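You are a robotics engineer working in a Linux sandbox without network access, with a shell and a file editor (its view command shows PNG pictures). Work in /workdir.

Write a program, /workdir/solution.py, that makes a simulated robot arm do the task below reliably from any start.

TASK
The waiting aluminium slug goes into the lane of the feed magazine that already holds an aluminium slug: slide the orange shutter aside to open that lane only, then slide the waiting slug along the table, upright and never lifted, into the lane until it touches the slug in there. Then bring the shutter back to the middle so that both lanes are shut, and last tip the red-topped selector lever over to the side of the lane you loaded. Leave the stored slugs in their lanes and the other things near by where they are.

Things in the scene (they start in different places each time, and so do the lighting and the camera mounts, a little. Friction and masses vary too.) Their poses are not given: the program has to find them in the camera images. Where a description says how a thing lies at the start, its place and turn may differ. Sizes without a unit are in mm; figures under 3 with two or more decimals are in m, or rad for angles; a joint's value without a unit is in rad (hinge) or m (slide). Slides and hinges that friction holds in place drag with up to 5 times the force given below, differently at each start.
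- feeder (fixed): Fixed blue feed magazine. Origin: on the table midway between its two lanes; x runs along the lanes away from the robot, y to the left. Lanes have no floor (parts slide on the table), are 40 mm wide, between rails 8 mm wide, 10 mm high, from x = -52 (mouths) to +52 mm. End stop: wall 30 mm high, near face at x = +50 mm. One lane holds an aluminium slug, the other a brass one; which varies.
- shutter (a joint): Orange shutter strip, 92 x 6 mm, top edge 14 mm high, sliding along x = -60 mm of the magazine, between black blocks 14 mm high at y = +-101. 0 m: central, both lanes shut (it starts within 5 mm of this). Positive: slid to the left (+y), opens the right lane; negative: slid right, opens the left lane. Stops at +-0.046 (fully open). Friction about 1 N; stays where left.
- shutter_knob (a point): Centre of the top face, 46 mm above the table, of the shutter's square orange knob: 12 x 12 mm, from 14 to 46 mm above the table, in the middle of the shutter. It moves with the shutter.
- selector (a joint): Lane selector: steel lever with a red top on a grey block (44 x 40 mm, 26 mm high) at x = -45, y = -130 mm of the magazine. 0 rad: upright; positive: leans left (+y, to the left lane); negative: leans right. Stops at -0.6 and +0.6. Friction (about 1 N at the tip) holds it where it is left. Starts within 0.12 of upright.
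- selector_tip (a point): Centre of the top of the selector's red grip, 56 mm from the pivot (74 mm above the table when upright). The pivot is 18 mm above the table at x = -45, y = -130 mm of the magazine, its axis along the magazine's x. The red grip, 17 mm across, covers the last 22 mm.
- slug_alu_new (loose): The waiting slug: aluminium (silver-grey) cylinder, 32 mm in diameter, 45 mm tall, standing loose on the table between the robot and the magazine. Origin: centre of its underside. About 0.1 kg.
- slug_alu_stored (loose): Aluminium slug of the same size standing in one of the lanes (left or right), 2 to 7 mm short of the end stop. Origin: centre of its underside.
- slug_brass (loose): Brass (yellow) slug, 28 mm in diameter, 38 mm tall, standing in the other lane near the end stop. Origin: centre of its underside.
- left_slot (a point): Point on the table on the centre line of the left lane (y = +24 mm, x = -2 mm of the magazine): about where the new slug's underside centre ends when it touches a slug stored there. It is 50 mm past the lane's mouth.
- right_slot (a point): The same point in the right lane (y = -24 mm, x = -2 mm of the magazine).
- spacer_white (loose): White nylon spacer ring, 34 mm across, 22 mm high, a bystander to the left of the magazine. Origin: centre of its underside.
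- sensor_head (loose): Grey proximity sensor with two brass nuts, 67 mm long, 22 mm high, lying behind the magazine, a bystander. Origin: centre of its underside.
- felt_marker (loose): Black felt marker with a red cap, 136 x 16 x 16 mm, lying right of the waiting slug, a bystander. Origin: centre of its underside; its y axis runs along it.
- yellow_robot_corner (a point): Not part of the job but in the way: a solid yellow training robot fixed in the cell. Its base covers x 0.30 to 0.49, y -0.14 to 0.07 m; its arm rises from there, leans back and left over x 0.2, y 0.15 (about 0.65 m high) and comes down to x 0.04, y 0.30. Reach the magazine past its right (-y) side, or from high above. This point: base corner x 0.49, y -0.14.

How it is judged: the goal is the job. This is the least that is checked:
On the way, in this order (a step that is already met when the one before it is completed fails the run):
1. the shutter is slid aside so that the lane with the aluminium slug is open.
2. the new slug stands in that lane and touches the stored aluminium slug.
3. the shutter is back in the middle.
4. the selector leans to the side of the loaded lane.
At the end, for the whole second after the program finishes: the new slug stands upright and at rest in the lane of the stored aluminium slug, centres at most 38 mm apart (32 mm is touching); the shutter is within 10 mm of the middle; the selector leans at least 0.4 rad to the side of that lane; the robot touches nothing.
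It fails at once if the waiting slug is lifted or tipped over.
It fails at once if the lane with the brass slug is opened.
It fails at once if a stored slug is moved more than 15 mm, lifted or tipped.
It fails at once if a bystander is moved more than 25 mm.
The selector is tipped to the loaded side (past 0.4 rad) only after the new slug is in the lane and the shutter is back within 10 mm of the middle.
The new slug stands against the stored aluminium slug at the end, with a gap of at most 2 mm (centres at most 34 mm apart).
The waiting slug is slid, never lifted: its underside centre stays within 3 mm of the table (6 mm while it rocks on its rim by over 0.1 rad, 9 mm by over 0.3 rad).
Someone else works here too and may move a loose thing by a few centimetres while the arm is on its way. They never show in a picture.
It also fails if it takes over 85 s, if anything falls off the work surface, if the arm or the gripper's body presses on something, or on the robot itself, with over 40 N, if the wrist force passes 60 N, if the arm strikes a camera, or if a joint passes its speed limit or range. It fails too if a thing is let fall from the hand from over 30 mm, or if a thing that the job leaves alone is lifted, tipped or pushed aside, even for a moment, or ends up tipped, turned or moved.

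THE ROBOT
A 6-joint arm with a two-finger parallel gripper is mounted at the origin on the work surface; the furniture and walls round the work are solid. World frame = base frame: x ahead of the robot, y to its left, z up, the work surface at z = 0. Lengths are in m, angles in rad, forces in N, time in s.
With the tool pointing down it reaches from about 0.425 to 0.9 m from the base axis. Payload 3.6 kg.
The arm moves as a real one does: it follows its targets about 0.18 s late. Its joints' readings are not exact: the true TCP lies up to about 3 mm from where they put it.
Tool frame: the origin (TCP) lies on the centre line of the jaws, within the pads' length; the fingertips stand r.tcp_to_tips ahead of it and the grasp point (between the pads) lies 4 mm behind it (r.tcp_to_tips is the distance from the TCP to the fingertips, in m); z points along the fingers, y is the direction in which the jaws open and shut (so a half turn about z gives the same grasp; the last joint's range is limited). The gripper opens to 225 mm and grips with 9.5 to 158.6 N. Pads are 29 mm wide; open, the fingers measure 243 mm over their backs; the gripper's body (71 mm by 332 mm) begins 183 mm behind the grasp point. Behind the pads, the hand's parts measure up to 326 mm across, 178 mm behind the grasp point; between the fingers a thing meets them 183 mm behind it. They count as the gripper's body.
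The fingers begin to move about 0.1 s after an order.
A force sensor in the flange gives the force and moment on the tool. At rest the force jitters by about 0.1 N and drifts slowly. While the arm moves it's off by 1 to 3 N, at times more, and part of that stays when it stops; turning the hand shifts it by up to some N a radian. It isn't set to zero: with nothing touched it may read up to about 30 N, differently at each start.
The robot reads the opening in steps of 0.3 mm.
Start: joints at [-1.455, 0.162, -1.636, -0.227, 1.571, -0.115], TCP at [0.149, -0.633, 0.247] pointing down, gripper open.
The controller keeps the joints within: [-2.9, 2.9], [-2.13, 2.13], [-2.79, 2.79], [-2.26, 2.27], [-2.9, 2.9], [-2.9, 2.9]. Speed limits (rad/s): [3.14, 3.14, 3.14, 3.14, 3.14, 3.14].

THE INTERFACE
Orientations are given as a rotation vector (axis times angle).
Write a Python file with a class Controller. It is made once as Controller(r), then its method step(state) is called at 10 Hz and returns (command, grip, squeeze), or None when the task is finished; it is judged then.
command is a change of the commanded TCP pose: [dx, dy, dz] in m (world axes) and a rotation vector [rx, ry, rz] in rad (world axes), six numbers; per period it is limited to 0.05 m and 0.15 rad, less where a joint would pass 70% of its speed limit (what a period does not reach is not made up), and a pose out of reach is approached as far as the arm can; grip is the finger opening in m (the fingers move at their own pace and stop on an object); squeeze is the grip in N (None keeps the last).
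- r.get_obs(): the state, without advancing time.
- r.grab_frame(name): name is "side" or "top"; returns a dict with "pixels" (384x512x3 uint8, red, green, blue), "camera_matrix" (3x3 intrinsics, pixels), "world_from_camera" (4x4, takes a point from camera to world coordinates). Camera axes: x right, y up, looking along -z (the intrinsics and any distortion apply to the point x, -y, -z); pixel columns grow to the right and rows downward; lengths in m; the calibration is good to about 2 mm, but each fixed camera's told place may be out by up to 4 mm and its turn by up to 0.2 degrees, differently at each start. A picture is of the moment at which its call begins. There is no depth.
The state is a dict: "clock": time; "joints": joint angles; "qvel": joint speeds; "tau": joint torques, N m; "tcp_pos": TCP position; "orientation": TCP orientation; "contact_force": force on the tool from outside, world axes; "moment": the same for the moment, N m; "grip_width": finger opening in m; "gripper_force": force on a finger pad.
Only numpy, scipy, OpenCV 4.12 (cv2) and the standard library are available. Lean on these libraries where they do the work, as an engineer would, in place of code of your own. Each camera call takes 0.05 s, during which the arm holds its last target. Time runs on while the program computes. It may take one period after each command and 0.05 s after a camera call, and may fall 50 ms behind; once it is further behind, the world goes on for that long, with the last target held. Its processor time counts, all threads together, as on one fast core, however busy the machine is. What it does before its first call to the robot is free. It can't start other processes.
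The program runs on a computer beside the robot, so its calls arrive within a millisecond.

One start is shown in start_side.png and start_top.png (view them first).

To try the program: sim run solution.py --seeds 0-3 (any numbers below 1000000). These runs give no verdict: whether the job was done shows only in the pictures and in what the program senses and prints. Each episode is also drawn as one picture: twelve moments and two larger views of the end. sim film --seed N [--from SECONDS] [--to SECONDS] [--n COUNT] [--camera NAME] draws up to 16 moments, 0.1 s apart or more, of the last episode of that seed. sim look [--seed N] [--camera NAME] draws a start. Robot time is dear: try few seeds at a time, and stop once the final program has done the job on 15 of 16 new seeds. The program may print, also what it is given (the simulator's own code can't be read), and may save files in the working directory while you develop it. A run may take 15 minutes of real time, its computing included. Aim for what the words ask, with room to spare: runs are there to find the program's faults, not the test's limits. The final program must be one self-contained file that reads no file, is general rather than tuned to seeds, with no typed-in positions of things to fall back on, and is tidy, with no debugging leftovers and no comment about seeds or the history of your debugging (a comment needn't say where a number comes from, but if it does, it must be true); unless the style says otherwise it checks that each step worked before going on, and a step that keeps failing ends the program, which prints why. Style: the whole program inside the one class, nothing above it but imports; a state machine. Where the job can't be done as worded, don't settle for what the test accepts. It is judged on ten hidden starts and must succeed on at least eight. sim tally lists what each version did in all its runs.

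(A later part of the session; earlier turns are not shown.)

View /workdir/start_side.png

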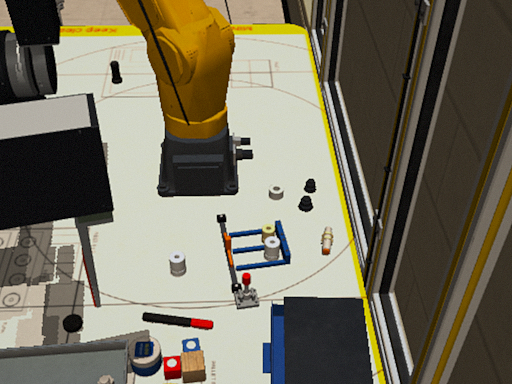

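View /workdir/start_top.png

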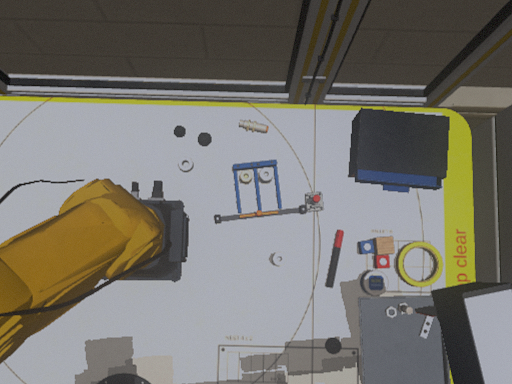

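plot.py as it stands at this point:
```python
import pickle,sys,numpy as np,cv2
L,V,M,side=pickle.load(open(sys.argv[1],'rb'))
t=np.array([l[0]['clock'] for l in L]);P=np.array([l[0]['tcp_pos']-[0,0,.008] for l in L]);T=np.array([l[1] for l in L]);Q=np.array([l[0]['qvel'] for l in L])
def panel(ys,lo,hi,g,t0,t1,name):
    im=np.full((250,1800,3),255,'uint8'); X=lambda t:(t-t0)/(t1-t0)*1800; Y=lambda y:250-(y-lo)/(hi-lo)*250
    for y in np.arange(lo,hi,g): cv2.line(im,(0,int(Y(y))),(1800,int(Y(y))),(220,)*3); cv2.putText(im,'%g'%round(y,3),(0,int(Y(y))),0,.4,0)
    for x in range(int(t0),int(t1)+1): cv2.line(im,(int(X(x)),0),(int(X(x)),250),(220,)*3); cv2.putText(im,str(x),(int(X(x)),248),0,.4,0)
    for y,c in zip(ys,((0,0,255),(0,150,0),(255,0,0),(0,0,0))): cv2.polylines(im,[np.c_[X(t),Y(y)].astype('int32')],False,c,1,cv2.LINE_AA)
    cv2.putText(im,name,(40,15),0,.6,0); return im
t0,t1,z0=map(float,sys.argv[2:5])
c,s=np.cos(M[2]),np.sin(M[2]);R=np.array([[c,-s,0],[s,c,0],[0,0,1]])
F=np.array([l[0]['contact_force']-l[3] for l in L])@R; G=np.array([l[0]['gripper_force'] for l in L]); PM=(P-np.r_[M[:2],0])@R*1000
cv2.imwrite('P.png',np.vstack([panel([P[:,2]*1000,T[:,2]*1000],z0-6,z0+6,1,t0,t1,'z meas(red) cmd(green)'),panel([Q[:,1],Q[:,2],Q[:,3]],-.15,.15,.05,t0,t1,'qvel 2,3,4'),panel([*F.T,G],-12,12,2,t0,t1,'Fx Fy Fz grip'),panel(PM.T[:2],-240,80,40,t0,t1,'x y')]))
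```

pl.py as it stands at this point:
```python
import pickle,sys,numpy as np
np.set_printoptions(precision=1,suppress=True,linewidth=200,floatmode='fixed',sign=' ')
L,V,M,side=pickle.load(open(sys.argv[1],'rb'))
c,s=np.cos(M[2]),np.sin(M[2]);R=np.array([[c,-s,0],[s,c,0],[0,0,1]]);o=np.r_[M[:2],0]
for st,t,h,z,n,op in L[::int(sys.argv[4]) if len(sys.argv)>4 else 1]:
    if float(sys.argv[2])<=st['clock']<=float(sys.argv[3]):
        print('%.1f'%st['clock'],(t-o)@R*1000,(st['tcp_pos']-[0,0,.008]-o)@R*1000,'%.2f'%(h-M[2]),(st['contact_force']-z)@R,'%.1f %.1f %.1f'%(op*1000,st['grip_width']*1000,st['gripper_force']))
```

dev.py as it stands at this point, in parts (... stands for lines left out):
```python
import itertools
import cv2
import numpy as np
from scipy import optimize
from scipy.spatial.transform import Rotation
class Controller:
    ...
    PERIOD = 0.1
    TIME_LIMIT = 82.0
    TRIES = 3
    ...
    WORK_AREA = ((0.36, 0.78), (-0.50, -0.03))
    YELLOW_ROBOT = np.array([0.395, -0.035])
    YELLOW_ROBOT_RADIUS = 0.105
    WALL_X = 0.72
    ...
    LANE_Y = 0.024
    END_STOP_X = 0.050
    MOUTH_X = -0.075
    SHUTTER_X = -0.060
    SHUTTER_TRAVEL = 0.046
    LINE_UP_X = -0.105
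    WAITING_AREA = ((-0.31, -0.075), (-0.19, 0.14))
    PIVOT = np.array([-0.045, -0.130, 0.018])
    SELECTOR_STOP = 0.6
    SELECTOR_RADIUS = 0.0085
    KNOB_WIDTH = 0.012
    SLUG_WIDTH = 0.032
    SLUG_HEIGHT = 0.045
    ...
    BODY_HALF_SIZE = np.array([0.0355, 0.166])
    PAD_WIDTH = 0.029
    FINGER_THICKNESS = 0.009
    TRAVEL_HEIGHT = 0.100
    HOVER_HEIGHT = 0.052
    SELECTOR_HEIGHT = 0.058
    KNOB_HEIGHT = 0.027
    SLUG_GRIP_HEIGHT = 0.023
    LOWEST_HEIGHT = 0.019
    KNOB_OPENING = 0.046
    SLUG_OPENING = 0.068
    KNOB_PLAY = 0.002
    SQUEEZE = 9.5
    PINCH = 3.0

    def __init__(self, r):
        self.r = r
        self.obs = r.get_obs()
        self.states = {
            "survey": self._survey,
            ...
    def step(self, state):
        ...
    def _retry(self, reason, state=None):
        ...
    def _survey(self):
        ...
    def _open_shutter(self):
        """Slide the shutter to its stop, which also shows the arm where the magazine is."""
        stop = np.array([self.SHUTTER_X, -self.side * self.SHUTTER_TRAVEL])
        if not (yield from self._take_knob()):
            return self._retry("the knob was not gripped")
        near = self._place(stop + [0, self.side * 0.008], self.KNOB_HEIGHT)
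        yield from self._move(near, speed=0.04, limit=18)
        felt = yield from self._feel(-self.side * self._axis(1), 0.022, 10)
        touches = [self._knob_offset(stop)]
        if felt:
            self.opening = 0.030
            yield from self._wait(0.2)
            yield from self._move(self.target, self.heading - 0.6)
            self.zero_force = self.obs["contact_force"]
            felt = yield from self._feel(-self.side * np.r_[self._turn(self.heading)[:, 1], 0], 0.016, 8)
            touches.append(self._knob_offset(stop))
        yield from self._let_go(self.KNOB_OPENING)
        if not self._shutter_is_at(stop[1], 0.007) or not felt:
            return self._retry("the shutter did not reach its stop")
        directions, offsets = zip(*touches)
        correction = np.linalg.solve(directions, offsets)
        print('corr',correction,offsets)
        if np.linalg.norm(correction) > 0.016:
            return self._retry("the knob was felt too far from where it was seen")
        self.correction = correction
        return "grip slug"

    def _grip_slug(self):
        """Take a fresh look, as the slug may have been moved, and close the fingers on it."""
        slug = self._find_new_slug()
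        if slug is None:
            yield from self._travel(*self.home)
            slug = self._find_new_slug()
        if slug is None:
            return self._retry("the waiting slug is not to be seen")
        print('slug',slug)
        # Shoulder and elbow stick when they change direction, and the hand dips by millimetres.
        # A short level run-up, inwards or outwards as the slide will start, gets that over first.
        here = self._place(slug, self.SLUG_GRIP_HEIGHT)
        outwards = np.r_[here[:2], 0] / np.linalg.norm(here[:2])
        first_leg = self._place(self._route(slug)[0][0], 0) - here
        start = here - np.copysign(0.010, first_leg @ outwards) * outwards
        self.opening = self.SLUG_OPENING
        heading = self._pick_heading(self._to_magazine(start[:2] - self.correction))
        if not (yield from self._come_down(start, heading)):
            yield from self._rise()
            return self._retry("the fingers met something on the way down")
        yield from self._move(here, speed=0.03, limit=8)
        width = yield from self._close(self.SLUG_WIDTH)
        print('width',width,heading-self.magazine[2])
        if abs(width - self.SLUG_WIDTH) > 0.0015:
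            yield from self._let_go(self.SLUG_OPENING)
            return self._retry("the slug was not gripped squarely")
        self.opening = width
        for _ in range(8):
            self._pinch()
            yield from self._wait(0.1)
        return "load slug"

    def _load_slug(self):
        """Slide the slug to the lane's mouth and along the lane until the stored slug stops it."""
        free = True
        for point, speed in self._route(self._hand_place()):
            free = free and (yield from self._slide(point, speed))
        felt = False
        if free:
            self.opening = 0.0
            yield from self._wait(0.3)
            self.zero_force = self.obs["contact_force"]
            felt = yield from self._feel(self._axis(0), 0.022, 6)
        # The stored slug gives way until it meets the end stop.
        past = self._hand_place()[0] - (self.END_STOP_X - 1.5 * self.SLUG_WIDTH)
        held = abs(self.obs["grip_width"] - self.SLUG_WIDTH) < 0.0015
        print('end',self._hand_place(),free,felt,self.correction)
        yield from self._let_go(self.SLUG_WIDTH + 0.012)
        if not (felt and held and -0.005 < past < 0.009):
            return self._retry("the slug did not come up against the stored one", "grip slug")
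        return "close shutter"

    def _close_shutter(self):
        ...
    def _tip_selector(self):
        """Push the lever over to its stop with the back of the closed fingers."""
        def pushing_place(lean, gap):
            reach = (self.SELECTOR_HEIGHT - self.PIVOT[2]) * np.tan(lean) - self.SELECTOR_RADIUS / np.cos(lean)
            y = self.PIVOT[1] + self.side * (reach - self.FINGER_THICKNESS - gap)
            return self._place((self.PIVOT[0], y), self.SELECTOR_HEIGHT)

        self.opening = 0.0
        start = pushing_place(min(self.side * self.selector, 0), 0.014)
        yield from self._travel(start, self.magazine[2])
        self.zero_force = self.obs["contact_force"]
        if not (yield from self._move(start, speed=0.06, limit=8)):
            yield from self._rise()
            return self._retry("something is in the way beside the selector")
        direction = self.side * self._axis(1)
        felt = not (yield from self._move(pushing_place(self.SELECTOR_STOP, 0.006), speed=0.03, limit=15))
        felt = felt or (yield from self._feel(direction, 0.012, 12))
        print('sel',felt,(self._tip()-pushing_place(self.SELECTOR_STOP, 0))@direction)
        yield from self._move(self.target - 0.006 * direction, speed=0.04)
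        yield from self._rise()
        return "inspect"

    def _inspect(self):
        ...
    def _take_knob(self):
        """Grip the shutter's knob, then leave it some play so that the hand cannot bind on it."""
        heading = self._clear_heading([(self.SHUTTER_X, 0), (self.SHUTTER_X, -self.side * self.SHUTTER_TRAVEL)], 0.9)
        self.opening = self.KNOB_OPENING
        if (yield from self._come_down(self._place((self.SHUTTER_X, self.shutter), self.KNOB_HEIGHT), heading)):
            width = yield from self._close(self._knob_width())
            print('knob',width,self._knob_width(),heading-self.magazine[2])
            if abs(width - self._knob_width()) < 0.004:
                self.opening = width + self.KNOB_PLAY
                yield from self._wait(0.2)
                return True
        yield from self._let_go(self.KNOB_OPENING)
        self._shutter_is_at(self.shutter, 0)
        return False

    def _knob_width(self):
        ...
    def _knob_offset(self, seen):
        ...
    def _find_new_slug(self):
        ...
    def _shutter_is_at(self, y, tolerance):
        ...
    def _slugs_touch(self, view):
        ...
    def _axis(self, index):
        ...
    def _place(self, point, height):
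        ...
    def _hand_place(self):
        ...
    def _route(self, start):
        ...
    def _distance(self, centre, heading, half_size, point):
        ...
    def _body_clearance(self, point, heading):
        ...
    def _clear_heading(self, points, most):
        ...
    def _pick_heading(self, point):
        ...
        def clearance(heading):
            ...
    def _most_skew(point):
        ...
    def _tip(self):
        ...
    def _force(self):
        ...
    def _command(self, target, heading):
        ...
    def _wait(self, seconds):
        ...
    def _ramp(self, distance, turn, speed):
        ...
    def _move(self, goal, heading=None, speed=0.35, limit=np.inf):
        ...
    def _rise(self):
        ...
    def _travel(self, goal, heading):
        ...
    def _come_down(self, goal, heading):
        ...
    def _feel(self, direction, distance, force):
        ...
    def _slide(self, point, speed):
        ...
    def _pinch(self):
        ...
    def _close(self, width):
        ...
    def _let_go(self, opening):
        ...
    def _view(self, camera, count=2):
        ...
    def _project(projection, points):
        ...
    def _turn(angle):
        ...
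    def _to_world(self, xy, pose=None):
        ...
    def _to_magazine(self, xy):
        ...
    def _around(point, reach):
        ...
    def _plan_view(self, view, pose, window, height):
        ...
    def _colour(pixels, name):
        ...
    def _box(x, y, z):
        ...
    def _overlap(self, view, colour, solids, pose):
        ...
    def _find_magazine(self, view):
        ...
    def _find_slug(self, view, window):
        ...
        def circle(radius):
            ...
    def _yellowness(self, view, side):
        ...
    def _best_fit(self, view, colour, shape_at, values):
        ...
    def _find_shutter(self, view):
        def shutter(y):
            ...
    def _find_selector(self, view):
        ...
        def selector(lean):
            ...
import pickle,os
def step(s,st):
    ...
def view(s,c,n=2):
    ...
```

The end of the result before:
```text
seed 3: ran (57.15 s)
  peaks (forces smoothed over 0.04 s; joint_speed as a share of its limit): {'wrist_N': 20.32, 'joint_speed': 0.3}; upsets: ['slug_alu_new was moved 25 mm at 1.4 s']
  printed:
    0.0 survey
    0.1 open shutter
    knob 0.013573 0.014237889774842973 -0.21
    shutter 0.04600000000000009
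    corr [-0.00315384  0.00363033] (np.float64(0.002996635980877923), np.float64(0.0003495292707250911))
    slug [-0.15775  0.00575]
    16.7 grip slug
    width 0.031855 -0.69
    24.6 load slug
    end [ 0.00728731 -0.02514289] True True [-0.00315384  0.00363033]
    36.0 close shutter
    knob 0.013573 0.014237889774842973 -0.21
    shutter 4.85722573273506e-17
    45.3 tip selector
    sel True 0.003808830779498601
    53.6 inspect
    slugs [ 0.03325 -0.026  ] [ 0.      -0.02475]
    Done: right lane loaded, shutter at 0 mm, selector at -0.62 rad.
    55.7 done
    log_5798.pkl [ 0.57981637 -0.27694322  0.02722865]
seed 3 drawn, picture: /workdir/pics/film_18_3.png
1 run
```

```bash
cd /workdir; python3 plot.py log_5798.pkl 21 36 23; python3 pl.py log_5798.pkl 11 16; python3 pl.py log_5798.pkl 31.5 35.5;  python3 pl.py log_5798.pkl 48 53
```

View /workdir/P.png

View /workdir/pics/film_18_3.png

```text
11.0 [-60.0  48.5  27.0] [-60.6  46.5  27.3] -0.21 [-3.0 -4.4 -4.8] 15.6 15.5 2.2
11.1 [-60.0  49.0  27.0] [-60.6  47.0  27.3] -0.21 [-3.2 -4.4 -4.8] 15.6 15.5 2.2
11.2 [-60.0  49.5  27.0] [-60.6  47.5  27.3] -0.21 [-3.2 -4.1 -4.7] 15.6 15.5 2.2
11.3 [-60.0  50.0  27.0] [-60.6  48.0  27.3] -0.21 [-3.4 -4.6 -5.2] 15.6 15.5 2.2
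11.4 [-60.0  50.5  27.0] [-60.6  48.5  27.3] -0.21 [-3.2 -4.3 -5.2] 15.6 15.5 2.2
11.5 [-60.0  51.0  27.0] [-60.5  49.0  27.4] -0.21 [-3.5 -4.2 -5.2] 15.6 15.5 2.2
11.6 [-60.0  51.5  27.0] [-60.6  49.5  27.3] -0.21 [-3.2 -4.6 -4.9] 15.6 15.5 2.4
11.7 [-60.0  52.0  27.0] [-60.6  49.7  27.4] -0.21 [-3.4 -9.5 -7.6] 15.6 15.8 4.7
11.8 [-60.0  51.5  27.0] [-60.6  49.9  27.5] -0.21 [ -3.1 -13.0 -10.2] 15.6 15.8 6.5
11.9 [-60.0  51.5  27.0] [-60.6  50.0  27.5] -0.21 [ -1.8 -14.9 -12.1] 15.6 15.8 7.2
12.0 [-60.0  51.5  27.0] [-60.6  50.0  27.5] -0.21 [ -1.5 -14.7 -12.1] 15.6 15.8 7.1
12.1 [-60.0  51.5  27.0] [-60.6  50.0  27.5] -0.21 [ -1.9 -14.9 -12.0] 30.0 15.8 7.1
12.2 [-60.0  51.5  27.0] [-60.6  49.9  27.5] -0.21 [ -1.9 -14.8 -12.3] 30.0 15.8 7.1
12.3 [-60.0  51.5  27.0] [-59.8  51.1  27.7] -0.22 [-0.6 -0.1  0.2] 30.0 24.1 0.0
12.4 [-60.0  51.5  27.0] [-59.6  51.4  27.8] -0.25 [-0.0 -0.5  0.1] 30.0 29.4 0.0
12.5 [-60.0  51.5  27.0] [-59.6  51.5  27.8] -0.32 [ 0.0 -0.5 -0.2] 30.0 29.9 0.0
12.6 [-60.0  51.5  27.0] [-59.6  51.5  27.8] -0.41 [-0.0 -0.4 -0.1] 30.0 29.9 0.0
12.7 [-60.0  51.5  27.0] [-59.5  51.5  27.9] -0.51 [-0.0  0.3 -0.4] 30.0 29.9 0.0
12.8 [-60.0  51.5  27.0] [-59.5  51.5  27.9] -0.61 [ 0.0 -0.7  0.1] 30.0 29.9 0.0
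12.9 [-60.0  51.5  27.0] [-59.5  51.5  27.9] -0.70 [ 1.2  0.2 -0.6] 30.0 29.9 0.0
13.0 [-60.0  51.5  27.0] [-59.6  51.5  27.9] -0.77 [ 0.4 -0.1 -0.3] 30.0 29.9 0.0
13.1 [-60.0  51.5  27.0] [-59.6  51.5  27.8] -0.80 [ 0.4 -0.6 -0.3] 30.0 29.9 0.0
13.2 [-60.0  51.5  27.0] [-59.5  51.5  27.9] -0.81 [ 0.3 -0.1 -0.3] 30.0 29.9 0.0
13.3 [-60.0  51.5  27.0] [-59.5  51.5  27.9] -0.81 [-0.0 -0.9 -0.4] 30.0 29.9 0.0
13.4 [-60.0  51.5  27.0] [-59.6  51.4  27.9] -0.81 [ 0.7 -0.6  0.0] 30.0 29.9 0.0
13.5 [-60.0  51.5  27.0] [-59.5  51.5  27.9] -0.81 [ 1.0 -0.0 -0.3] 30.0 29.9 0.0
13.6 [-59.6  51.8  27.0] [-59.5  51.5  27.8] -0.81 [ 0.0  0.0  0.0] 30.0 29.9 0.0
13.7 [-59.3  52.2  27.0] [-59.6  51.5  27.9] -0.81 [ 0.1  0.1  0.4] 30.0 29.9 0.0
13.8 [-58.9  52.5  27.0] [-59.5  51.6  27.9] -0.81 [-0.2 -0.1  0.5] 30.0 29.9 0.0
13.9 [-58.6  52.9  27.0] [-59.3  52.0  27.9] -0.81 [-0.1  0.0  0.3] 30.0 29.9 0.0
14.0 [-58.2  53.2  27.0] [-59.1  52.5  27.8] -0.81 [-0.3  0.2  0.6] 30.0 29.9 0.0
14.1 [-57.8  53.6  27.0] [-58.9  52.9  27.8] -0.81 [-0.4  0.3  0.5] 30.0 29.9 0.0
14.2 [-57.5  53.9  27.0] [-58.7  53.3  27.9] -0.81 [-0.2  0.3  0.1] 30.0 29.9 0.0
14.3 [-57.1  54.3  27.0] [-58.5  53.8  27.9] -0.81 [-0.2 -0.9  0.4] 30.0 29.9 0.5
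14.4 [-56.7  54.6  27.0] [-58.5  53.9  27.9] -0.81 [-0.4 -2.9  0.1] 30.0 29.9 1.1
14.5 [-56.4  54.9  27.0] [-58.3  53.9  28.0] -0.81 [-2.4 -2.9 -2.1] 30.0 29.9 2.0
14.6 [-56.0  55.3  27.0] [-58.0  53.8  28.0] -0.81 [-7.1 -2.4 -2.1] 30.0 30.2 3.3
14.7 [-56.4  54.9  27.0] [-57.9  53.9  27.8] -0.81 [-8.7 -2.6  0.7] 30.0 30.2 4.0
14.8 [-56.4  54.9  27.0] [-57.9  53.9  27.8] -0.81 [-9.8 -2.9  1.5] 30.0 30.2 4.6
14.9 [-56.4  54.9  27.0] [-57.8  53.9  27.8] -0.81 [-10.1  -2.9   1.4] 30.0 30.2 4.5
15.0 [-56.4  54.9  27.0] [-57.9  53.9  27.8] -0.81 [-10.0  -2.8   1.5] 46.0 30.2 4.5
15.1 [-56.4  54.9  27.0] [-57.9  53.9  27.8] -0.81 [-10.0  -3.0   1.6] 46.0 30.2 4.5
15.2 [-56.4  54.9  27.0] [-57.1  53.9  28.2] -0.81 [-0.2 -0.2  0.6] 46.0 38.5 0.0
15.3 [-56.4  54.9  27.0] [-56.5  53.6  28.6] -0.81 [ 0.3 -0.1  1.1] 46.0 45.2 0.0
15.4 [-56.4  54.9  27.0] [-56.3  54.0  28.2] -0.81 [-0.1  0.4  0.2] 46.0 46.0 0.0
15.5 [-56.4  54.9  28.2] [-56.1  54.2  28.0] -0.81 [ 0.2  0.2  0.4] 46.0 46.0 0.0
15.6 [-56.4  54.9  33.1] [-56.4  54.6  27.6] -0.81 [-0.0  0.4  0.0] 46.0 46.0 0.0
15.7 [-56.4  54.9  42.8] [-56.7  54.9  27.4] -0.81 [ 0.9 -0.2  0.8] 46.0 46.0 0.0
15.8 [-56.4  54.9  56.2] [-58.0  55.7  28.0] -0.81 [ 0.3  0.2 -2.4] 46.0 46.0 0.0
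15.9 [-56.4  54.9  70.8] [-57.7  55.6  35.3] -0.81 [-0.5  0.5 -1.7] 46.0 46.0 0.0
16.0 [-56.4  54.9  84.2] [-57.1  55.2  46.6] -0.81 [ 0.9 -0.2 -1.0] 46.0 46.0 0.0
31.5 [ -6.8 -20.3  20.1] [ -7.5 -21.4  21.4] 0.00 [-0.1  0.2 -0.1] 0.0 31.9 9.5
31.6 [ -6.3 -20.3  20.1] [ -7.1 -21.4  21.4] 0.00 [-0.2 -0.1 -0.0] 0.0 31.9 9.5
31.7 [ -5.8 -20.3  20.1] [ -6.6 -21.4  21.4] 0.00 [-0.1  0.0 -0.3] 0.0 31.9 9.5
31.8 [ -5.3 -20.3  20.1] [ -6.1 -21.4  21.4] 0.00 [-0.1 -0.1 -0.3] 0.0 31.9 9.5
31.9 [ -4.8 -20.3  20.1] [ -5.6 -21.4  21.4] 0.00 [-0.0  0.0 -0.5] 0.0 31.9 9.5
32.0 [ -4.3 -20.3  20.1] [ -5.1 -21.4  21.4] 0.00 [ 0.0 -0.1 -0.4] 0.0 31.9 9.5
32.1 [ -3.8 -20.3  20.1] [ -4.6 -21.4  21.4] 0.00 [-0.2 -0.2 -0.5] 0.0 31.9 9.5
32.2 [ -3.3 -20.3  20.1] [ -4.1 -21.4  21.4] 0.00 [-0.3  0.1 -0.6] 0.0 31.9 9.5
32.3 [ -2.8 -20.3  20.1] [ -3.7 -21.4  21.4] 0.00 [-0.2  0.1 -0.3] 0.0 31.9 9.5
32.4 [ -2.3 -20.3  20.1] [ -3.2 -21.4  21.4] 0.00 [-0.4 -0.3 -0.5] 0.0 31.9 9.5
32.5 [ -1.8 -20.3  20.1] [ -2.7 -21.3  21.4] 0.00 [-0.2 -0.4 -0.7] 0.0 31.9 9.5
32.6 [ -1.3 -20.3  20.1] [ -2.2 -21.4  21.3] 0.00 [-0.2 -0.5 -0.5] 0.0 31.9 9.5
32.7 [ -0.8 -20.3  20.1] [ -1.7 -21.4  21.4] 0.00 [-0.1 -0.3 -0.2] 0.0 31.9 9.5
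32.8 [ -0.3 -20.3  20.1] [ -1.1 -21.4  21.4] 0.00 [-0.4 -0.2 -0.2] 0.0 31.9 9.5
32.9 [  0.2 -20.3  20.1] [ -0.7 -21.4  21.4] 0.00 [ 0.1 -0.5 -0.3] 0.0 31.9 9.5
33.0 [  0.7 -20.3  20.1] [ -0.1 -21.4  21.4] 0.00 [-0.2 -0.3 -0.3] 0.0 31.9 9.5
33.1 [  1.2 -20.3  20.1] [  0.3 -21.4  21.4] 0.00 [-0.1 -0.0 -0.2] 0.0 31.9 9.5
33.2 [  1.7 -20.3  20.1] [  0.8 -21.4  21.4] 0.00 [-0.6  0.1 -0.2] 0.0 31.9 9.5
33.3 [  2.2 -20.3  20.1] [  1.3 -21.4  21.4] 0.00 [-0.2  0.2 -0.1] 0.0 31.9 9.5
33.4 [  2.7 -20.3  20.1] [  1.8 -21.4  21.4] 0.00 [-0.3 -0.3 -0.2] 0.0 31.9 9.5
33.5 [  3.2 -20.3  20.1] [  2.3 -21.4  21.4] 0.00 [-0.6 -0.4  0.0] 0.0 31.9 9.5
33.6 [  3.7 -20.3  20.1] [  2.8 -21.4  21.4] 0.00 [-0.5 -0.2 -0.5] 0.0 31.9 9.5
33.7 [  4.2 -20.3  20.1] [  3.3 -21.4  21.4] 0.00 [-0.4  0.2 -0.4] 0.0 31.9 9.5
33.8 [  4.7 -20.3  20.1] [  3.8 -21.4  21.4] 0.00 [-0.3  0.0 -0.5] 0.0 31.9 9.5
33.9 [  4.2 -20.3  20.1] [  4.1 -21.4  21.3] 0.00 [-7.4  1.3  6.4] 0.0 31.9 9.5
34.0 [  4.2 -20.3  20.1] [  4.2 -21.4  21.3] 0.00 [-11.5   2.1  10.4] 0.0 31.9 9.5
34.1 [  4.2 -20.3  20.1] [  4.2 -21.4  21.3] 0.00 [-9.7  1.6  7.9] 0.0 31.9 9.5
34.2 [  4.2 -20.3  20.1] [  4.2 -21.4  21.3] 0.00 [-9.6  1.6  7.9] 44.0 31.9 9.5
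34.3 [  4.2 -20.3  20.1] [  4.2 -21.4  21.3] 0.00 [-9.6  1.5  8.0] 44.0 31.9 9.5
34.4 [  4.2 -20.3  20.1] [  4.2 -21.0  20.9] 0.00 [ 1.4 -0.1 -7.0] 44.0 39.9 0.0
34.5 [  4.2 -20.3  20.1] [  4.2 -20.9  20.7] 0.00 [ 1.7 -0.0 -6.8] 44.0 43.5 0.0
34.6 [  4.2 -20.3  20.1] [  4.2 -20.9  20.7] 0.00 [ 2.0  0.1 -6.9] 44.0 44.0 0.0
34.7 [  4.2 -20.3  21.2] [  4.2 -20.9  20.7] 0.00 [ 1.9  0.1 -6.8] 44.0 44.0 0.0
34.8 [  4.2 -20.3  25.6] [  4.2 -20.9  20.7] 0.00 [ 1.6  0.1 -6.9] 44.0 44.0 0.0
34.9 [  4.2 -20.3  34.5] [  3.9 -20.6  20.4] 0.00 [ 2.9  0.0 -6.0] 44.0 44.0 0.0
35.0 [  4.2 -20.3  46.7] [  2.0 -19.3  19.7] 0.00 [ 1.9  0.4 -9.9] 44.0 44.0 0.0
35.1 [  4.2 -20.3  60.0] [  2.2 -19.5  26.2] 0.00 [ 1.8  0.1 -8.0] 44.0 44.0 0.0
35.2 [  4.2 -20.3  73.4] [  3.2 -20.1  37.6] 0.00 [ 1.7 -0.3 -8.2] 44.0 44.0 0.0
35.3 [  4.2 -20.3  85.6] [  3.7 -20.5  50.4] 0.00 [ 2.4  0.8 -6.1] 44.0 44.0 0.0
35.4 [  4.2 -20.3  94.5] [  3.8 -20.6  63.3] 0.00 [ 2.3  1.2 -6.7] 44.0 44.0 0.0
35.5 [  4.2 -20.3  98.9] [  4.0 -20.7  75.8] 0.00 [ 1.2  0.0 -6.4] 44.0 44.0 0.0
48.0 [ -48.1 -106.0   58.0] [-50.2 -96.9  55.8] 0.00 [-0.3  0.7 -2.0] 0.0 0.6 0.0
48.1 [ -48.1 -108.8   58.0] [ -49.3 -100.4   56.7] 0.00 [-1.3  0.2  0.1] 0.0 0.6 0.0
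48.2 [ -48.1 -111.6   58.0] [ -48.1 -104.3   58.1] 0.00 [ 0.1 -0.0  0.5] 0.0 0.6 0.0
48.3 [ -48.1 -114.4   58.0] [ -48.0 -107.1   58.3] 0.00 [ 0.4  0.2 -0.0] 0.0 0.6 0.0
48.4 [ -48.1 -117.2   58.0] [ -48.0 -109.9   58.4] 0.00 [ 0.2  0.7 -0.1] 0.0 0.6 0.0
48.5 [ -48.1 -120.0   58.0] [ -47.9 -112.6   58.5] 0.00 [-0.7  2.6  1.8] 0.0 0.6 1.1
48.6 [ -48.1 -122.8   58.0] [ -47.9 -115.5   58.5] 0.00 [-0.9  2.3  2.5] 0.0 0.6 1.1
48.7 [ -48.1 -125.6   58.0] [ -47.9 -118.3   58.6] 0.00 [-1.3  2.3  2.3] 0.0 0.6 1.1
48.8 [ -48.1 -127.7   58.0] [ -47.9 -121.1   58.6] 0.00 [-0.6  2.1  1.7] 0.0 0.6 1.0
48.9 [ -48.1 -128.4   58.0] [ -47.9 -123.8   58.5] 0.00 [-0.2  1.9  0.6] 0.0 0.6 0.9
49.0 [ -48.1 -128.4   58.0] [ -48.0 -126.0   58.3] 0.00 [ 0.8  1.0 -0.7] 0.0 0.6 0.7
49.1 [ -48.1 -128.4   58.0] [ -48.1 -127.4   58.2] 0.00 [ 0.1  1.3 -1.1] 0.0 0.6 0.7
49.2 [ -48.1 -128.4   58.0] [ -48.0 -128.1   58.3] 0.00 [ 0.4  1.3 -0.7] 0.0 0.6 0.6
49.3 [ -48.1 -128.9   58.0] [ -48.0 -128.3   58.4] 0.00 [ 0.0  1.6 -0.6] 0.0 0.6 0.6
49.4 [ -48.1 -129.4   58.0] [ -48.0 -128.5   58.4] 0.00 [-0.2  1.7 -0.5] 0.0 0.6 0.6
49.5 [ -48.1 -129.9   58.0] [ -48.0 -128.8   58.5] 0.00 [-0.3  1.9 -0.5] 0.0 0.6 0.6
49.6 [ -48.1 -130.4   58.0] [ -47.9 -129.2   58.5] 0.00 [-0.2  1.7 -0.8] 0.0 0.6 0.6
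49.7 [ -48.1 -130.9   58.0] [ -47.9 -129.7   58.5] 0.00 [-0.3  1.8 -0.7] 0.0 0.6 0.6
49.8 [ -48.1 -131.4   58.0] [ -47.9 -130.2   58.5] 0.00 [-0.1  1.8 -0.7] 0.0 0.6 0.6
49.9 [ -48.1 -131.9   58.0] [ -47.9 -130.7   58.5] 0.00 [-0.3  1.4 -0.6] 0.0 0.6 0.6
50.0 [ -48.1 -132.4   58.0] [ -47.9 -131.2   58.6] 0.00 [ 0.2  1.8 -0.9] 0.0 0.6 0.6
50.1 [ -48.1 -132.9   58.0] [ -47.9 -131.7   58.5] 0.00 [ 0.1  1.6 -0.8] 0.0 0.6 0.6
50.2 [ -48.1 -133.4   58.0] [ -47.9 -132.2   58.5] 0.00 [ 0.1  1.7 -0.6] 0.0 0.6 0.6
50.3 [ -48.1 -133.9   58.0] [ -47.9 -132.7   58.6] 0.00 [-0.1  1.8 -0.9] 0.0 0.6 0.6
50.4 [ -48.1 -134.4   58.0] [ -47.9 -133.2   58.5] 0.00 [-0.0  1.7 -0.6] 0.0 0.6 0.6
50.5 [ -48.1 -134.9   58.0] [ -47.9 -133.7   58.6] 0.00 [-0.1  1.8 -0.4] 0.0 0.6 0.6
50.6 [ -48.1 -135.4   58.0] [ -47.9 -134.2   58.5] 0.00 [ 0.1  1.9 -0.4] 0.0 0.6 0.6
50.7 [ -48.1 -135.9   58.0] [ -47.9 -134.7   58.6] 0.00 [ 0.2  1.9 -0.7] 0.0 0.6 0.6
50.8 [ -48.1 -136.4   58.0] [ -47.9 -135.2   58.5] 0.00 [ 0.0  1.9 -0.2] 0.0 0.6 0.6
50.9 [ -48.1 -136.9   58.0] [ -47.9 -135.7   58.5] 0.00 [-0.3  2.1 -0.6] 0.0 0.6 0.6
51.0 [ -48.1 -137.4   58.0] [ -47.9 -136.2   58.5] 0.00 [-0.3  2.0 -0.9] 0.0 0.6 0.6
51.1 [ -48.1 -137.9   58.0] [ -47.9 -136.7   58.5] 0.00 [-0.1  1.9 -0.3] 0.0 0.6 0.6
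51.2 [ -48.1 -138.4   58.0] [ -47.9 -137.2   58.5] 0.00 [-0.1  1.7 -0.2] 0.0 0.6 0.6
51.3 [ -48.1 -138.9   58.0] [ -48.0 -137.5   58.4] 0.00 [ 0.4  4.3 -0.1] 0.0 0.6 1.7
51.4 [ -48.1 -139.4   58.0] [ -47.9 -137.6   58.2] 0.00 [ 0.4  7.0  0.9] 0.0 0.6 3.1
51.5 [ -48.1 -139.9   58.0] [ -47.9 -137.9   58.1] 0.00 [ 0.3  9.9  2.1] 0.0 0.6 4.5
51.6 [ -48.1 -139.4   58.0] [ -47.9 -138.0   58.0] 0.00 [-0.1 12.5  3.6] 0.0 0.6 6.1
51.7 [ -48.1 -139.4   58.0] [ -47.9 -138.2   57.9] 0.00 [-0.6 14.3  5.1] 0.0 0.6 7.4
51.8 [ -48.1 -139.4   58.0] [ -47.9 -138.2   57.9] 0.00 [-0.6 14.5  5.1] 0.0 0.6 7.4
51.9 [ -48.1 -138.6   58.0] [ -47.9 -138.2   57.9] 0.00 [-0.9 14.6  5.1] 0.0 0.6 7.4
52.0 [ -48.1 -136.4   58.0] [ -47.9 -138.2   57.9] 0.00 [-0.7 14.6  5.1] 0.0 0.6 7.4
52.1 [ -48.1 -134.1   58.0] [ -47.9 -138.2   57.9] 0.00 [-0.7 14.6  5.3] 0.0 0.6 7.4
52.2 [ -48.1 -133.4   58.0] [ -47.9 -138.2   57.9] 0.00 [-0.8 14.5  5.2] 0.0 0.6 7.4
52.3 [ -48.1 -133.4   58.0] [ -47.9 -138.2   57.9] 0.00 [-0.6 14.6  5.2] 0.0 0.6 7.4
52.4 [ -48.1 -133.4   58.0] [ -48.0 -138.0   57.8] 0.00 [  0.1  12.8   6.6] 0.0 0.6 7.3
52.5 [ -48.1 -133.4   58.0] [ -48.1 -138.0   57.8] 0.00 [  1.8  11.1   9.1] 0.0 0.6 7.2
52.6 [ -48.1 -133.4   59.2] [ -48.1 -138.0   57.7] 0.00 [  2.2  10.8   9.7] 0.0 0.6 7.2
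52.7 [ -48.1 -133.4   63.8] [ -48.1 -138.0   57.8] 0.00 [  2.2  10.5   9.7] 0.0 0.6 7.2
52.8 [ -48.1 -133.4   73.2] [ -48.1 -138.0   58.0] 0.00 [  2.1  11.2   4.2] 0.0 0.6 5.7
52.9 [ -48.1 -133.4   84.8] [ -49.0 -137.3   59.4] 0.00 [ 1.2 -0.8  0.5] 0.0 0.6 0.0
53.0 [ -48.1 -133.4   94.2] [ -51.5 -135.2   63.9] 0.00 [-0.0  0.1 -4.0] 0.0 0.6 0.0
```

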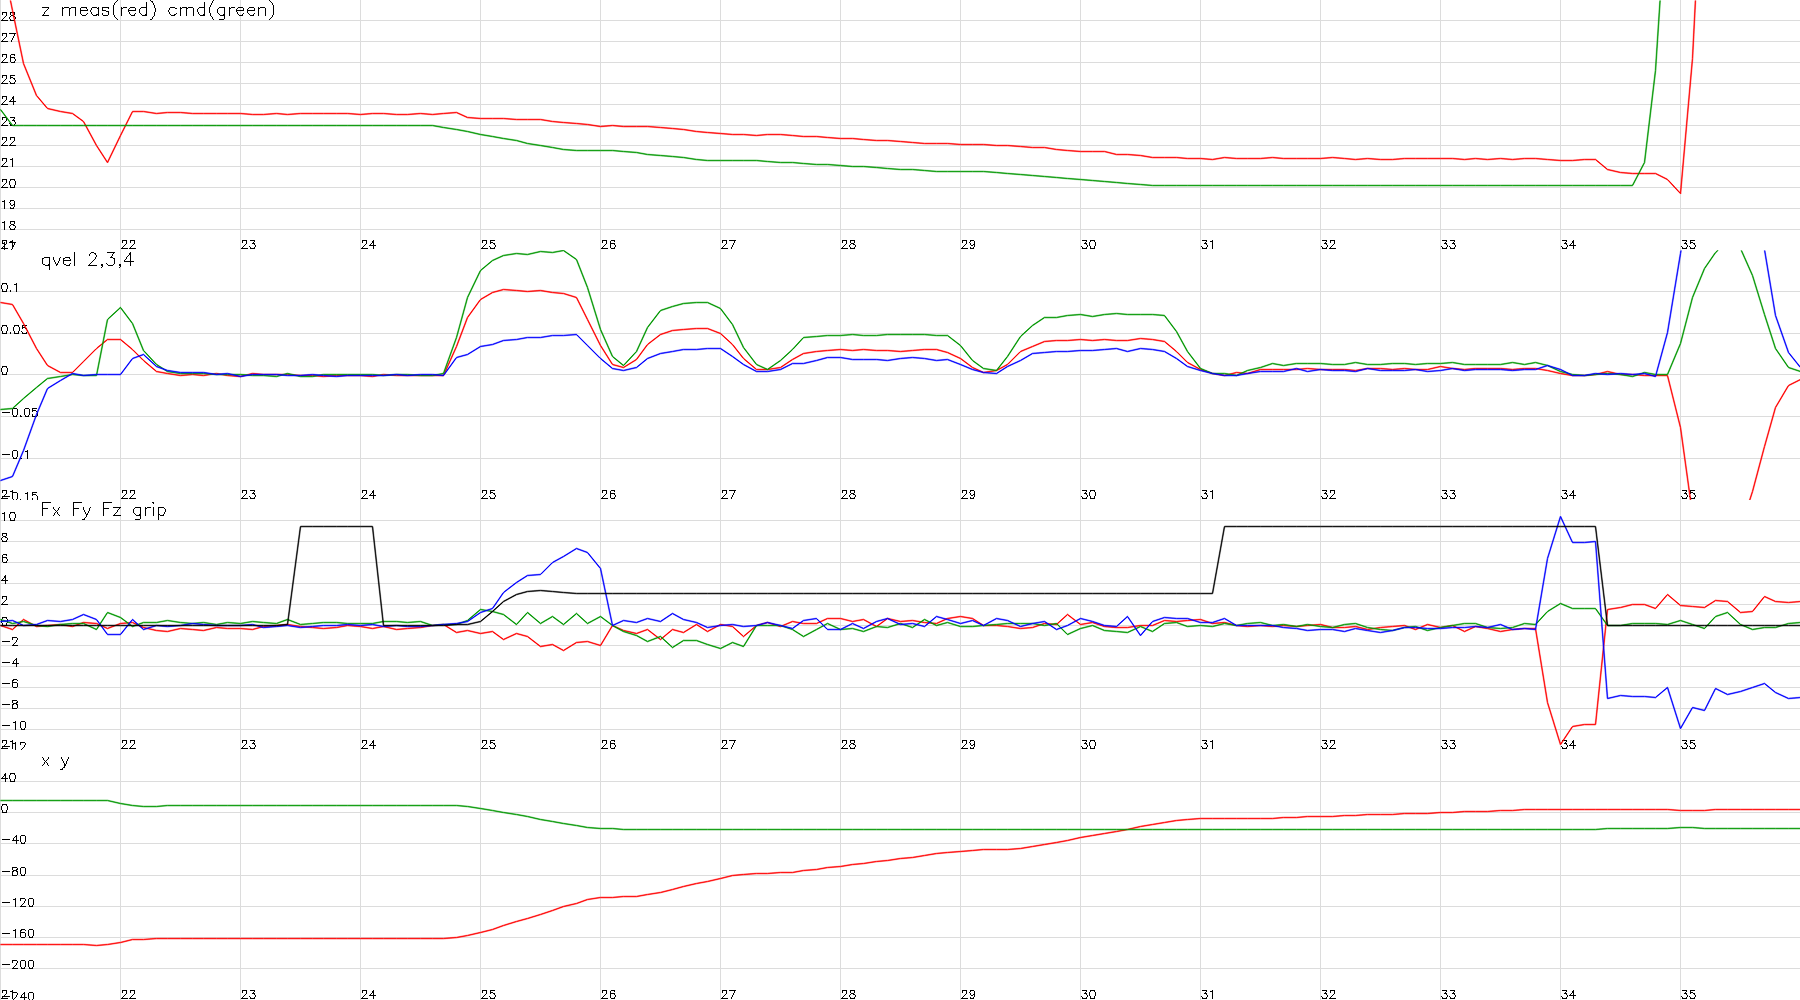

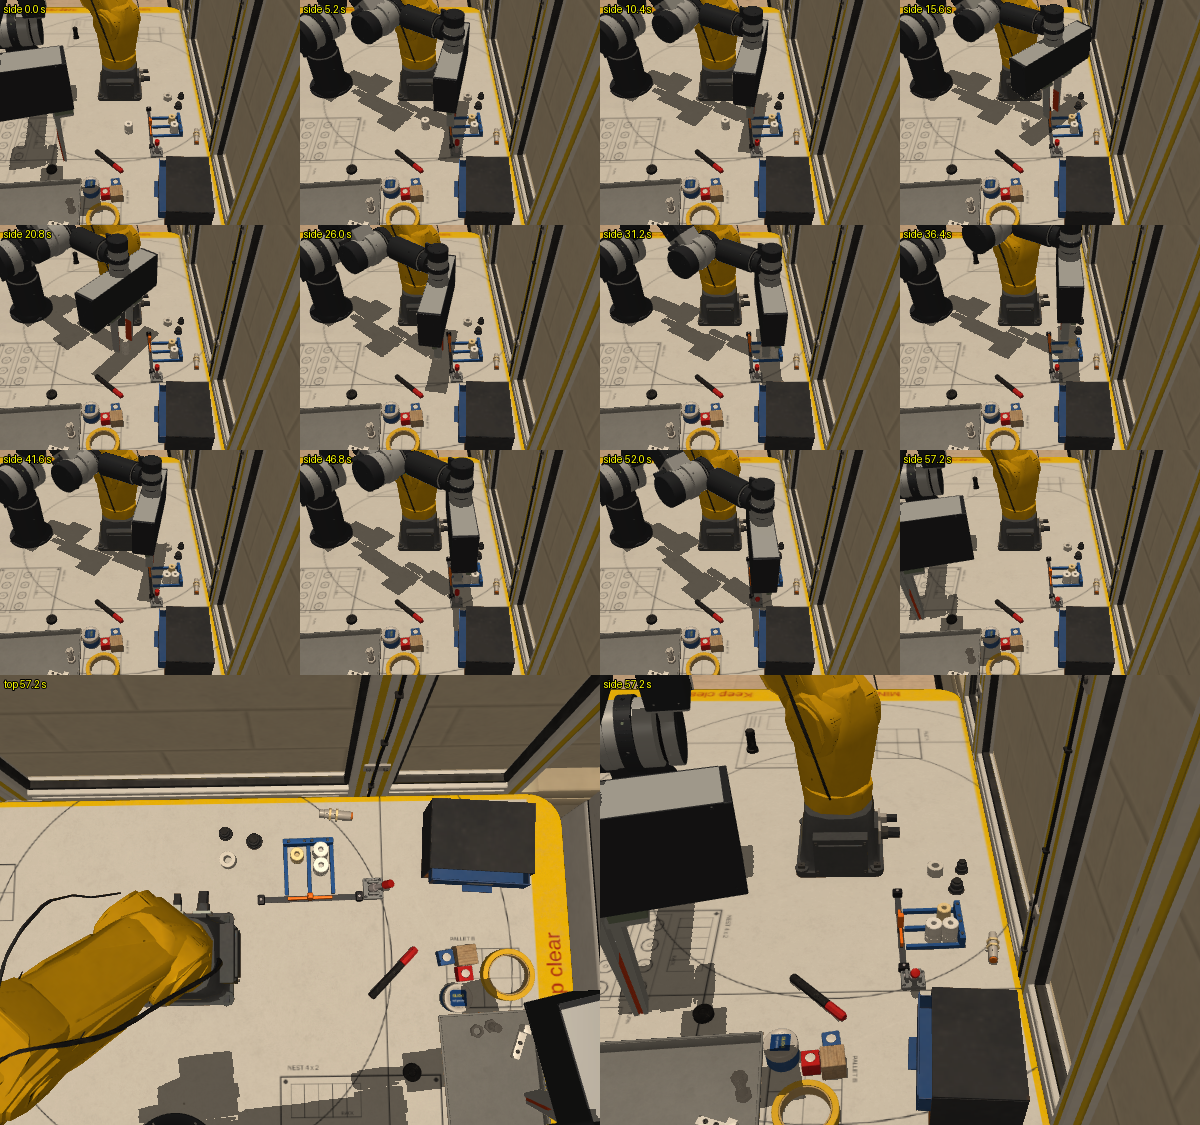

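```bash
cd /workdir; python3 - <<'E'
h=open('head.txt').read()
def rep(a,b):
    global h
    assert h.count(a)==1,a
    h=h.replace(a,b)
rep('''        self.opening = width
        for _ in range(8):
            self._pinch()
''','''        self.opening = width - 0.0005
        yield from self._wait(0.2)
        for _ in range(15):
            if abs(self.obs["gripper_force"] - self.PINCH) < 1:
                break
            self._pinch()
''')
rep("PINCH = 3.0","PINCH = 2.5")
rep('''        if free:
            self.opening = 0.0
''','''        if free:
            # Let the slug settle upright, then hold it firmly enough to feel with.
            self.opening = self.SLUG_WIDTH + 0.001
            yield from self._wait(0.3)
            self.opening = 0.0
''')
rep("0], 0.016, 8)","0], 0.020, 8)")
rep("self.target - 0.006 * direction, speed=0.04","self.target - 0.014 * direction, speed=0.06")
open('head.txt','w').write(h)
import pickle,numpy as np
L,V,M,side=pickle.load(open('log_5798.pkl','rb'))
for l in L[8:16]+L[212:214]+L[330:331]: print(round(l[0]['clock'],2),l[0]['tcp_pos'].round(3),np.hypot(*l[0]['tcp_pos'][:2]).round(3),l[0]['joints'].round(2),np.linalg.norm(l[0]['tcp_pos']-[.433,-.296,.02]))
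E
cat head.txt vis.txt dev.txt > dev.py; sim run dev.py --seeds 9,12,13,11
```

```text
1.1 [ 0.227 -0.56   0.219] 0.604 [-1.31  0.07 -1.82 -0.33  1.57 -0.21] 0.3896153340158427
1.2 [ 0.25  -0.538  0.21 ] 0.593 [-1.26  0.06 -1.87 -0.35  1.57 -0.23] 0.3582919774242344
1.3 [ 0.273 -0.516  0.201] 0.584 [-1.21  0.04 -1.91 -0.38  1.57 -0.25] 0.3271172654364656
1.4 [ 0.296 -0.494  0.193] 0.576 [-1.16  0.03 -1.95 -0.41  1.57 -0.28] 0.2962281394016337
1.5 [ 0.319 -0.472  0.184] 0.57 [-1.11  0.03 -1.98 -0.44  1.57 -0.29] 0.2659694169121136
1.6 [ 0.342 -0.449  0.176] 0.565 [-1.05  0.02 -2.01 -0.47  1.57 -0.31] 0.23655225491145887
1.7 [ 0.366 -0.428  0.169] 0.563 [-1.    0.02 -2.03 -0.49  1.57 -0.33] 0.20987131808656703
1.8 [ 0.389 -0.406  0.162] 0.562 [-0.94  0.03 -2.05 -0.52  1.57 -0.34] 0.1851195777064828
21.7 [ 0.41  -0.266  0.031] 0.489 [-0.73  0.15 -2.45 -1.02  1.57 -0.07] 0.03879466586062716
21.8 [ 0.41  -0.266  0.03 ] 0.489 [-0.73  0.15 -2.45 -1.02  1.57 -0.07] 0.038998960454796165
33.5 [ 0.583 -0.298  0.029] 0.655 [-0.59  0.44 -1.99 -0.86  1.57 -0.62] 0.15003365567238688
seed 9: ran (48.55 s, 0.05 s of it while the program computed)
  peaks (forces smoothed over 0.04 s; joint_speed as a share of its limit): {'wrist_N': 21.4, 'joint_speed': 0.3}; upsets: ['slug_alu_new was moved 22 mm at 1.8 s']
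  printed:
    0.0 survey
    0.1 open shutter
    knob 0.011911 0.012 0.0
    shutter -0.038999999999999986
    Trying again after state 'open shutter': the shutter did not reach its stop.
    knob 0.011911 0.012 0.0
    shutter -0.038999999999999986
    Trying again after state 'open shutter': the shutter did not reach its stop.
    knob 0.011911 0.012 0.0
    shutter -0.038999999999999986
    Stopped in state 'open shutter': the shutter did not reach its stop.
    47.1 failed
    log_5522.pkl [ 0.55222349 -0.32412296  0.07015613]
seed 12: stopped at 5.61 s: the arm or the gripper's body pressed on something with over 40 N (arm wrist1 on robot_arm c12) (5.61 s, 0.05 s of it while the program computed)
  peaks (forces smoothed over 0.04 s; joint_speed as a share of its limit): {'wrist_N': 3.08, 'joint_speed': 0.2}
  printed:
    0.0 survey
    0.1 open shutter
seed 13: ran (57.01 s, 0.06 s of it while the program computed)
  peaks (forces smoothed over 0.04 s; joint_speed as a share of its limit): {'wrist_N': 20.31, 'joint_speed': 0.3}; upsets: ['slug_alu_new was moved 32 mm at 1.6 s']
  printed:
    0.0 survey
    0.1 open shutter
    knob 0.013296 0.013954479194567347 -0.18
    shutter 0.04800000000000009
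    corr [-0.00171525 -0.00012216] (np.float64(-0.000533575791147679), np.float64(-0.0013634090610063314))
    slug [-0.22425  0.0005 ]
    16.2 grip slug
    width 0.031855 -0.9299999999999999
    24.2 load slug
    end [ 0.00237807 -0.02421889] True True [-0.00171525 -0.00012216]
    36.0 close shutter
    knob 0.013296 0.013954479194567347 -0.18
    shutter 0.0030000000000000512
    45.3 tip selector
    sel True 0.0034732825302263718
    53.6 inspect
    slugs [ 0.03325 -0.023  ] [ 0.    -0.024]
    Done: right lane loaded, shutter at 1 mm, selector at -0.60 rad.
    55.6 done
    log_5641.pkl [ 0.56419383 -0.28680553 -0.06440096]
seed 11: ran (40.0 s)
  peaks (forces smoothed over 0.04 s; joint_speed as a share of its limit): {'wrist_N': 15.92, 'joint_speed': 0.3}
  printed:
    0.0 survey
    0.1 open shutter
    knob 0.011911 0.012 0.0
    shutter None
    Trying again after state 'open shutter': the shutter did not reach its stop.
    knob 0.000554 0.012 0.0
    shutter -0.04499999999999999
    Trying again after state 'open shutter': the knob was not gripped.
    knob 0.011911 0.012 0.0
    shutter None
    Stopped in state 'open shutter': the shutter did not reach its stop.
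    38.6 failed
    log_6083.pkl [ 0.60839975 -0.3142088  -0.13082022]
seed 9 drawn, picture: /workdir/pics/film_22_9.png
seed 11 drawn, picture: /workdir/pics/film_22_11.png
seed 12 drawn, picture: /workdir/pics/film_22_12.png
seed 13 drawn, picture: /workdir/pics/film_22_13.png
4 run
```

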